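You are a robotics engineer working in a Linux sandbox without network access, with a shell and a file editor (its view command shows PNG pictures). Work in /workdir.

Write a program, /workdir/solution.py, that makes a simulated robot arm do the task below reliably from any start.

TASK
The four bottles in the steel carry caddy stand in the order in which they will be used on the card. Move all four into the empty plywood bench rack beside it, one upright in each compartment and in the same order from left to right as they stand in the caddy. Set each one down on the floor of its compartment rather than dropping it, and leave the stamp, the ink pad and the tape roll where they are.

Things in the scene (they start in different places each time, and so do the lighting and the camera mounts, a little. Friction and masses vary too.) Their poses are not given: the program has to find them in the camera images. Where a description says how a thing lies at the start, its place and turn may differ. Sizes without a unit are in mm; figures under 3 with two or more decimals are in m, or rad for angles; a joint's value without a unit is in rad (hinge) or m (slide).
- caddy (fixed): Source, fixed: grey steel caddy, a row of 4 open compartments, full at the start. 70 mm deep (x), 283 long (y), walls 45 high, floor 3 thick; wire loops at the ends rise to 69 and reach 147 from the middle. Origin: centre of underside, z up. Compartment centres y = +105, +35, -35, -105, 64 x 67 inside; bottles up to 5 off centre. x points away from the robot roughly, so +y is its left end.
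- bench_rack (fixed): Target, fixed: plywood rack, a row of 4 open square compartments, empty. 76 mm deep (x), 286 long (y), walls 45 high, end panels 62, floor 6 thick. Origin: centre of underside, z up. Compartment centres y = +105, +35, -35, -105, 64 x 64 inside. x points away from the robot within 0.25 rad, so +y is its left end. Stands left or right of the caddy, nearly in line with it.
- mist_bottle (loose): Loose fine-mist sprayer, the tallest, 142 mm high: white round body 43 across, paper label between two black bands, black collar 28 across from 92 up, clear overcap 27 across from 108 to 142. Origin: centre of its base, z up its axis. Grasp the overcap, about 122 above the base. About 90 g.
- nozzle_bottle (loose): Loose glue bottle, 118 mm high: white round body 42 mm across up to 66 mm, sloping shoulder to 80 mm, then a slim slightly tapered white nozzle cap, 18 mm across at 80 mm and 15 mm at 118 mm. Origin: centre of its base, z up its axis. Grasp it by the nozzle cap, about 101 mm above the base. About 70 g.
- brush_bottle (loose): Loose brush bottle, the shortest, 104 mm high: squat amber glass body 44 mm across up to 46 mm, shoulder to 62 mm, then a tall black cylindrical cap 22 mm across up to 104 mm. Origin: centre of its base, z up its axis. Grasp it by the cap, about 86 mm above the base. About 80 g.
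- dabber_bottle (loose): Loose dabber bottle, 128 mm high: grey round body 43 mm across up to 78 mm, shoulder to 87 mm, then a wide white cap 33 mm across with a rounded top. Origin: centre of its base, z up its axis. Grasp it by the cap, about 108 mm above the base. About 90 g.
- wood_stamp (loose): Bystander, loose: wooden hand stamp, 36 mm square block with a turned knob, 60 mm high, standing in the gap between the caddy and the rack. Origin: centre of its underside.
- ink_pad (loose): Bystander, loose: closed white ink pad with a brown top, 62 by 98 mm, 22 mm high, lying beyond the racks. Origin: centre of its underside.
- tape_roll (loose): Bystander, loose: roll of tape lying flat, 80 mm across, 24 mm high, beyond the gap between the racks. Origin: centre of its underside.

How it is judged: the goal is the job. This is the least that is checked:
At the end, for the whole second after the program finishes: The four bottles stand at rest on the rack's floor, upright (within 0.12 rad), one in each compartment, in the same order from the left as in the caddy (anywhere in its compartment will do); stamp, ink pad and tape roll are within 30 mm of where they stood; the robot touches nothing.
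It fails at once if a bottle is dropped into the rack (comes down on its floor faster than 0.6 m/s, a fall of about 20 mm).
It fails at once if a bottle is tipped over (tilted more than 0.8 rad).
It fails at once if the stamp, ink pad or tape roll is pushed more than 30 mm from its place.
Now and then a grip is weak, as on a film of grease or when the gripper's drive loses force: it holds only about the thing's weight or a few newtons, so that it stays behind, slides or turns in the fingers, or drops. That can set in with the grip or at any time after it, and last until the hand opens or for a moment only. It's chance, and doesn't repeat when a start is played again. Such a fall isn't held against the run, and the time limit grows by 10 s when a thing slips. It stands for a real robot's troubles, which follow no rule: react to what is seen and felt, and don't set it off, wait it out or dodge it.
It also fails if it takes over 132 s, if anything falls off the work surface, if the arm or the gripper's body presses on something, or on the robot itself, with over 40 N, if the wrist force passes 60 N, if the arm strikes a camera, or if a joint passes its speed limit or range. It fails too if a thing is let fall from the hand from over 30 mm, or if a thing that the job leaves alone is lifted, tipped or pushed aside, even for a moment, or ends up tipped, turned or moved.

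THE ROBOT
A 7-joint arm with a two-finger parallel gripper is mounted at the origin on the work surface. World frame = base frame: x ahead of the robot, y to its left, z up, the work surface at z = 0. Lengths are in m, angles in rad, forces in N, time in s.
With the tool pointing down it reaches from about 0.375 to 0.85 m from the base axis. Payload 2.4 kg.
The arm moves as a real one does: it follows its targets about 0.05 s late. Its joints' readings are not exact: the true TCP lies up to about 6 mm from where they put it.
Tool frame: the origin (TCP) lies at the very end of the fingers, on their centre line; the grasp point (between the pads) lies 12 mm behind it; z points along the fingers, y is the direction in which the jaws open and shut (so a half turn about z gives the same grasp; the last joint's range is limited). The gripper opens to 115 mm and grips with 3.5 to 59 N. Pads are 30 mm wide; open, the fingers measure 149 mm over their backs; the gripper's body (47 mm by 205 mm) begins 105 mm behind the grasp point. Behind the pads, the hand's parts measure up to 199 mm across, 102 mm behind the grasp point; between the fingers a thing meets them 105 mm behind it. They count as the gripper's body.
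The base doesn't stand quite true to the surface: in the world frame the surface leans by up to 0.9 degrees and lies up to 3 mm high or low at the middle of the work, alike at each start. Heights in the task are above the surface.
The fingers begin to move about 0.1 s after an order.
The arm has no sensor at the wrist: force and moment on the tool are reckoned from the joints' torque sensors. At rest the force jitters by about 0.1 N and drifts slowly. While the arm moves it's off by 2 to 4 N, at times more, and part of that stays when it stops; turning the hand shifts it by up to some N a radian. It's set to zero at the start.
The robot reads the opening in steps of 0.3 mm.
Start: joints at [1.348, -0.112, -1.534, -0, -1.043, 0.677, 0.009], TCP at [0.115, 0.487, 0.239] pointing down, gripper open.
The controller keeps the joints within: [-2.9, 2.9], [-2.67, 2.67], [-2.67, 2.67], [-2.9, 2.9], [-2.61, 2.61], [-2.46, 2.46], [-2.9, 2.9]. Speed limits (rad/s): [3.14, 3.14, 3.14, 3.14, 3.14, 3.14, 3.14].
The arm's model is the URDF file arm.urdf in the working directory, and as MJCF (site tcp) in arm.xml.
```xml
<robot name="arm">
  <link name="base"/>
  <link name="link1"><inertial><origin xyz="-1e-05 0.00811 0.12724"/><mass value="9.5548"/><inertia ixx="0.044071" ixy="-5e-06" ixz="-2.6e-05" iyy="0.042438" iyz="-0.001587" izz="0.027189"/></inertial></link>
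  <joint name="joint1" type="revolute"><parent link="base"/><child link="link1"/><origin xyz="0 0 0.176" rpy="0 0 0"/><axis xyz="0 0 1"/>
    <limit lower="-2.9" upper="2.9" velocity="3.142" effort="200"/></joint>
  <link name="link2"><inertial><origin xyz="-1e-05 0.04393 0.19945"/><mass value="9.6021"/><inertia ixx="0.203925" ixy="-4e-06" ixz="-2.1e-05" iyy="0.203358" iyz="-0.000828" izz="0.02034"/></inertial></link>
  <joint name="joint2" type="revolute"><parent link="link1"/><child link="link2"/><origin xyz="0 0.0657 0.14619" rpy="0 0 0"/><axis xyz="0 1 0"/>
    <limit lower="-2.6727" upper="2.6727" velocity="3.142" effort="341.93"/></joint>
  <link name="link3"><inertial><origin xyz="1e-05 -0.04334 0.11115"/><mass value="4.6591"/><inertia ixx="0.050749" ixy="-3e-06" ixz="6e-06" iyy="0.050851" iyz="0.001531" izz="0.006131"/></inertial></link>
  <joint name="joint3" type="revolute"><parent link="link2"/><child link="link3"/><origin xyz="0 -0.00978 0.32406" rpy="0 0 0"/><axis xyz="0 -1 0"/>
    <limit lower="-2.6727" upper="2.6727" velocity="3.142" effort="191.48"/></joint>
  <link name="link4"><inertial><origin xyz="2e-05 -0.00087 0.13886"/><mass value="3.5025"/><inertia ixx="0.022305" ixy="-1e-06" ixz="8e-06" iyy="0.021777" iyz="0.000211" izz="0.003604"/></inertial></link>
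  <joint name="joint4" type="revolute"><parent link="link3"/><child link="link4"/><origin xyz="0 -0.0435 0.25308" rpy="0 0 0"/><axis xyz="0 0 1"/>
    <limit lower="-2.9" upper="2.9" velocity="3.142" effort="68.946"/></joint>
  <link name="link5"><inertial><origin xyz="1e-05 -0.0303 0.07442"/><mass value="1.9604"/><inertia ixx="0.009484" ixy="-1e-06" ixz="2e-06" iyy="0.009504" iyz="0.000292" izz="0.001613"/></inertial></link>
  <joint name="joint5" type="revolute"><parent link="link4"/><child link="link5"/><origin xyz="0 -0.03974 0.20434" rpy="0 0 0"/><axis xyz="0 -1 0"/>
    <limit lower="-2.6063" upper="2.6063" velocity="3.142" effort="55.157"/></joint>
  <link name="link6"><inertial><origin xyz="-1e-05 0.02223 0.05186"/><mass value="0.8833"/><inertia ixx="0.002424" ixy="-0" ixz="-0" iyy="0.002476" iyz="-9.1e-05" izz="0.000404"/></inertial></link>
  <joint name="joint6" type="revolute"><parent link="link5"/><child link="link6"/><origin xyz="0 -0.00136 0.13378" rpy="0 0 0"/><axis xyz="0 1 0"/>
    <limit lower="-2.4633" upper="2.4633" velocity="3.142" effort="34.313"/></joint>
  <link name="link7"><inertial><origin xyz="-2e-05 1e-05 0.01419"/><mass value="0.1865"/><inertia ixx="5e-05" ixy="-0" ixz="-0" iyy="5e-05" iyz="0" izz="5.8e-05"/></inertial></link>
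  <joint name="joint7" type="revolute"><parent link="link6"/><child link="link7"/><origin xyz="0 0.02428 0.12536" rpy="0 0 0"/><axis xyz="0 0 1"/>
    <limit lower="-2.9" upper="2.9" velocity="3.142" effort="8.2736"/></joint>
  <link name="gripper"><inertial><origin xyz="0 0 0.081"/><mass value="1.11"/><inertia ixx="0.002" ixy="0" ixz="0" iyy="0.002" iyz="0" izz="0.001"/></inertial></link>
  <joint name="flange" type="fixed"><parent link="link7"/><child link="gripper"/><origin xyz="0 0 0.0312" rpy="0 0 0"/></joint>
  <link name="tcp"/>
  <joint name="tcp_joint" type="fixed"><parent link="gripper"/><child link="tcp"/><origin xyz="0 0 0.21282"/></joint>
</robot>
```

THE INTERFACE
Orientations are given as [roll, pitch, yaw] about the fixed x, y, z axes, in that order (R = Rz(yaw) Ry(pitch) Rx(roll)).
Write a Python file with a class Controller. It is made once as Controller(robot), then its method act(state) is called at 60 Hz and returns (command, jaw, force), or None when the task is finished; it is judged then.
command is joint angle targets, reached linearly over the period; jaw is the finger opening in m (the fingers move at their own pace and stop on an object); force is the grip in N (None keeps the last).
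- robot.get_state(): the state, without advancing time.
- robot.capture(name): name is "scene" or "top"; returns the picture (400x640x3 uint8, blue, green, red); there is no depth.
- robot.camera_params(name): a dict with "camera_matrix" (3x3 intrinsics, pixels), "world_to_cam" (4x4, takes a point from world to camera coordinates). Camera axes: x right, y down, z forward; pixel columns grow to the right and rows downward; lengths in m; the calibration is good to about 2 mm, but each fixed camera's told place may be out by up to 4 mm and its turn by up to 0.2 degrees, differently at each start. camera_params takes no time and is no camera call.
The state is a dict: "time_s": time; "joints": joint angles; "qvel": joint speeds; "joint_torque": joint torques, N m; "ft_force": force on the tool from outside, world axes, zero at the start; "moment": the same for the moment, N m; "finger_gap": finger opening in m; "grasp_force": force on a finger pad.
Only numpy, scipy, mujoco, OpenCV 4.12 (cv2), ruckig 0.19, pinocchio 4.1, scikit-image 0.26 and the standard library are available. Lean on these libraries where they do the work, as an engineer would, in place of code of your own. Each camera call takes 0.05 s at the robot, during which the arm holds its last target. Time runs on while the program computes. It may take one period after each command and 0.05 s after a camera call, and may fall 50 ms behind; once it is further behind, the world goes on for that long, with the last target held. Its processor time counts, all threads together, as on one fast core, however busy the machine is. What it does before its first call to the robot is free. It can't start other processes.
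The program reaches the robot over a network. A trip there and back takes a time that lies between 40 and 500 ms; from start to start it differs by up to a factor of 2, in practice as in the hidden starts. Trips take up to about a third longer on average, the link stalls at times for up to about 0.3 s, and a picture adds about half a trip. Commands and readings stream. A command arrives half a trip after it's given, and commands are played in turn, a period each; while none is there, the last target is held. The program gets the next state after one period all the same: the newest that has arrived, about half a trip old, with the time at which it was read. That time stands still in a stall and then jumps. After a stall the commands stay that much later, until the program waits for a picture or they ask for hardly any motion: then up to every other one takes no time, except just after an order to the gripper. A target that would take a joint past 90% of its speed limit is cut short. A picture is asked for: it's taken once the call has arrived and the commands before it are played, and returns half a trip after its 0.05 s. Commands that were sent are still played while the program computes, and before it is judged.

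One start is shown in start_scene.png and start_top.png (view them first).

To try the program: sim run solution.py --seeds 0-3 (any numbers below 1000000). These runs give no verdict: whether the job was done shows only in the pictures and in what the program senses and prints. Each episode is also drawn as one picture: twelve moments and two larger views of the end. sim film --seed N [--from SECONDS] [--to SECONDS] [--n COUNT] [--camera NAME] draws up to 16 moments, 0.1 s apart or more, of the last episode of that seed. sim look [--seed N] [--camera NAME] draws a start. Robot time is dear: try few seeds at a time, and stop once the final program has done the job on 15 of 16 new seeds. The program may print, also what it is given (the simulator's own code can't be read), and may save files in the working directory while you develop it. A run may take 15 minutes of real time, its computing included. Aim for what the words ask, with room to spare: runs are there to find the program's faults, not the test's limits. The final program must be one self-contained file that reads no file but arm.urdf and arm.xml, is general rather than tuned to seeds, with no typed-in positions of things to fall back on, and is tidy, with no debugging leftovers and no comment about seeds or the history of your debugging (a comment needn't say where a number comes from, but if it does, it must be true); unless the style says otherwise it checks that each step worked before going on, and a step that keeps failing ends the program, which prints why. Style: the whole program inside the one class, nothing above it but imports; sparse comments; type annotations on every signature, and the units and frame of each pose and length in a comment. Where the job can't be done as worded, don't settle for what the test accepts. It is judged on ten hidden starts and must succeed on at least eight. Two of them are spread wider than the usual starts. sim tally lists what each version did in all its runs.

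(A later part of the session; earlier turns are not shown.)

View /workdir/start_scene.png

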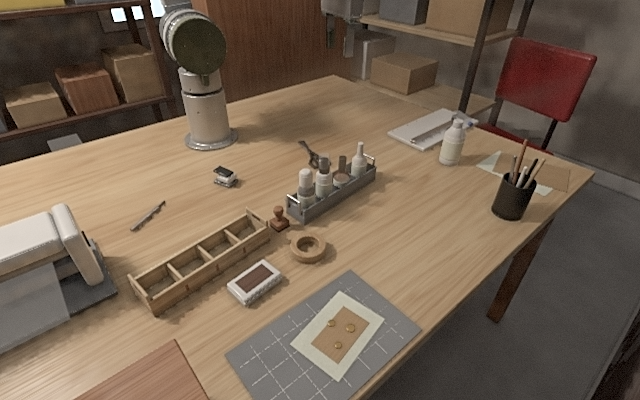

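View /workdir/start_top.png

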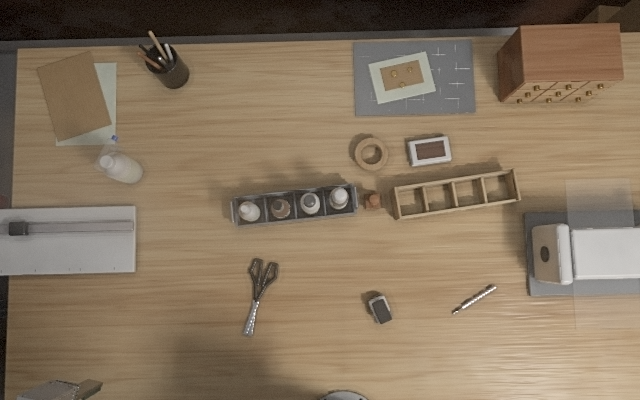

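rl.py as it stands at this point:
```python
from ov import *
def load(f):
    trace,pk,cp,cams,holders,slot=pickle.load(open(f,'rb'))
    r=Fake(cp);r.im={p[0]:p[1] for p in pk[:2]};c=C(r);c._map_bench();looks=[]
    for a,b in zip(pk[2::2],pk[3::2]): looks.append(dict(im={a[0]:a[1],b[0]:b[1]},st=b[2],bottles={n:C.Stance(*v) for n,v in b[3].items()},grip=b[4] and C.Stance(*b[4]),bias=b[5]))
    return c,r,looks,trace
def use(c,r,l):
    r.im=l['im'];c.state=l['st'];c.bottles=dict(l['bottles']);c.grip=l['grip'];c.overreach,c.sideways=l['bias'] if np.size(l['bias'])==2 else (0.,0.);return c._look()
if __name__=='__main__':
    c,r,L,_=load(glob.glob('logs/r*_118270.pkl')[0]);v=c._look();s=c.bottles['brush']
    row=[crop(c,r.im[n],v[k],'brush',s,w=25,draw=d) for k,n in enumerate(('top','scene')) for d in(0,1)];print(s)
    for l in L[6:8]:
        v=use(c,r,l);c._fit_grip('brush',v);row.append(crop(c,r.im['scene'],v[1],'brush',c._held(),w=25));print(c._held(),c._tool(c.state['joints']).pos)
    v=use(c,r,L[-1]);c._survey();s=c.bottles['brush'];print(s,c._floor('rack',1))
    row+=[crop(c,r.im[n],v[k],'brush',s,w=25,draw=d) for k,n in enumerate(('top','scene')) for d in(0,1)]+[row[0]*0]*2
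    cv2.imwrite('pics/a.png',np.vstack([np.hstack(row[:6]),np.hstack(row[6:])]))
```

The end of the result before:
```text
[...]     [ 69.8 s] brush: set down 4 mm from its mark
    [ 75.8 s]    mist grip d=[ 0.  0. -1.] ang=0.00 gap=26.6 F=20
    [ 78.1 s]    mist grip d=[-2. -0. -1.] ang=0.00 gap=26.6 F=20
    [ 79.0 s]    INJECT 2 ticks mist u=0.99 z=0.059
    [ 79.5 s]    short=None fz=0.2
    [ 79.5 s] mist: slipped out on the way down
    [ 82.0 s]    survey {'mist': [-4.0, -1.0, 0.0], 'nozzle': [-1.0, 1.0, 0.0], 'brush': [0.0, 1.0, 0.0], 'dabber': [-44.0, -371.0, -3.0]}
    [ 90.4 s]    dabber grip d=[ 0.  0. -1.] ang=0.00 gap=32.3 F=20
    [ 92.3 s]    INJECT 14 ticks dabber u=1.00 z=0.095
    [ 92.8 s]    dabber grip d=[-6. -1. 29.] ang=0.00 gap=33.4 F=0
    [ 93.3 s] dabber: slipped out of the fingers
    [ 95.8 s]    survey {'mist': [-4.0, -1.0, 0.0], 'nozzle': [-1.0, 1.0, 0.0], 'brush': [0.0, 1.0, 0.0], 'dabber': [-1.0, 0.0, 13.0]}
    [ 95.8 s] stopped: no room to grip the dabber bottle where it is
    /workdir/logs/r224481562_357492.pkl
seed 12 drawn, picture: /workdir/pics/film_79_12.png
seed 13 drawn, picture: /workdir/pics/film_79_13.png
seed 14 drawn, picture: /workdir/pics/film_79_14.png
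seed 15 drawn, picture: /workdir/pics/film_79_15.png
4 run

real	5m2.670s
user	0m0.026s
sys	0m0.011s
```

```bash
cd /workdir; export OMP_NUM_THREADS=1 OPENBLAS_NUM_THREADS=1; cat > v13.py <<'E'
from rl import *
R=[]
for f in('logs/r224450182_101698.pkl','logs/r224481562_357492.pkl'):
    c,r,L,tr=load(f);v=use(c,r,L[-1]);c.grip=None;c._survey();s=c.bottles.pop('dabber');print(s,len(c._grasps('dabber',s,c._obstacles())))
    try: p=c._plan('dabber',s);print(p)
    except C.Failure as e: print(e)
    R+=[crop(c,r.im[m],v[k],'dabber',s,S=4,w=55,h=45) for k,m in enumerate(('top','scene'))]
cv2.imwrite('pics/a.png',np.hstack(R))
E
python v13.py; sim film --seed 13 --from 117 --to 134 --n 8
```

View /workdir/pics/a.png

View /workdir/pics/film_79_13.png

```text
[  0.0 s] from the left: brush, nozzle, mist, dabber
Stance(base=array([0.545, 0.198, 0.018]), axis=array([-0.307,  0.383,  0.872])) 0
no room to grip the dabber bottle where it is
[  0.0 s] from the left: nozzle, brush, mist, dabber
Stance(base=array([0.553, 0.032, 0.019]), axis=array([-0.231,  0.433,  0.871])) 0
no room to grip the dabber bottle where it is
picture: /workdir/pics/part_1_13.png
```

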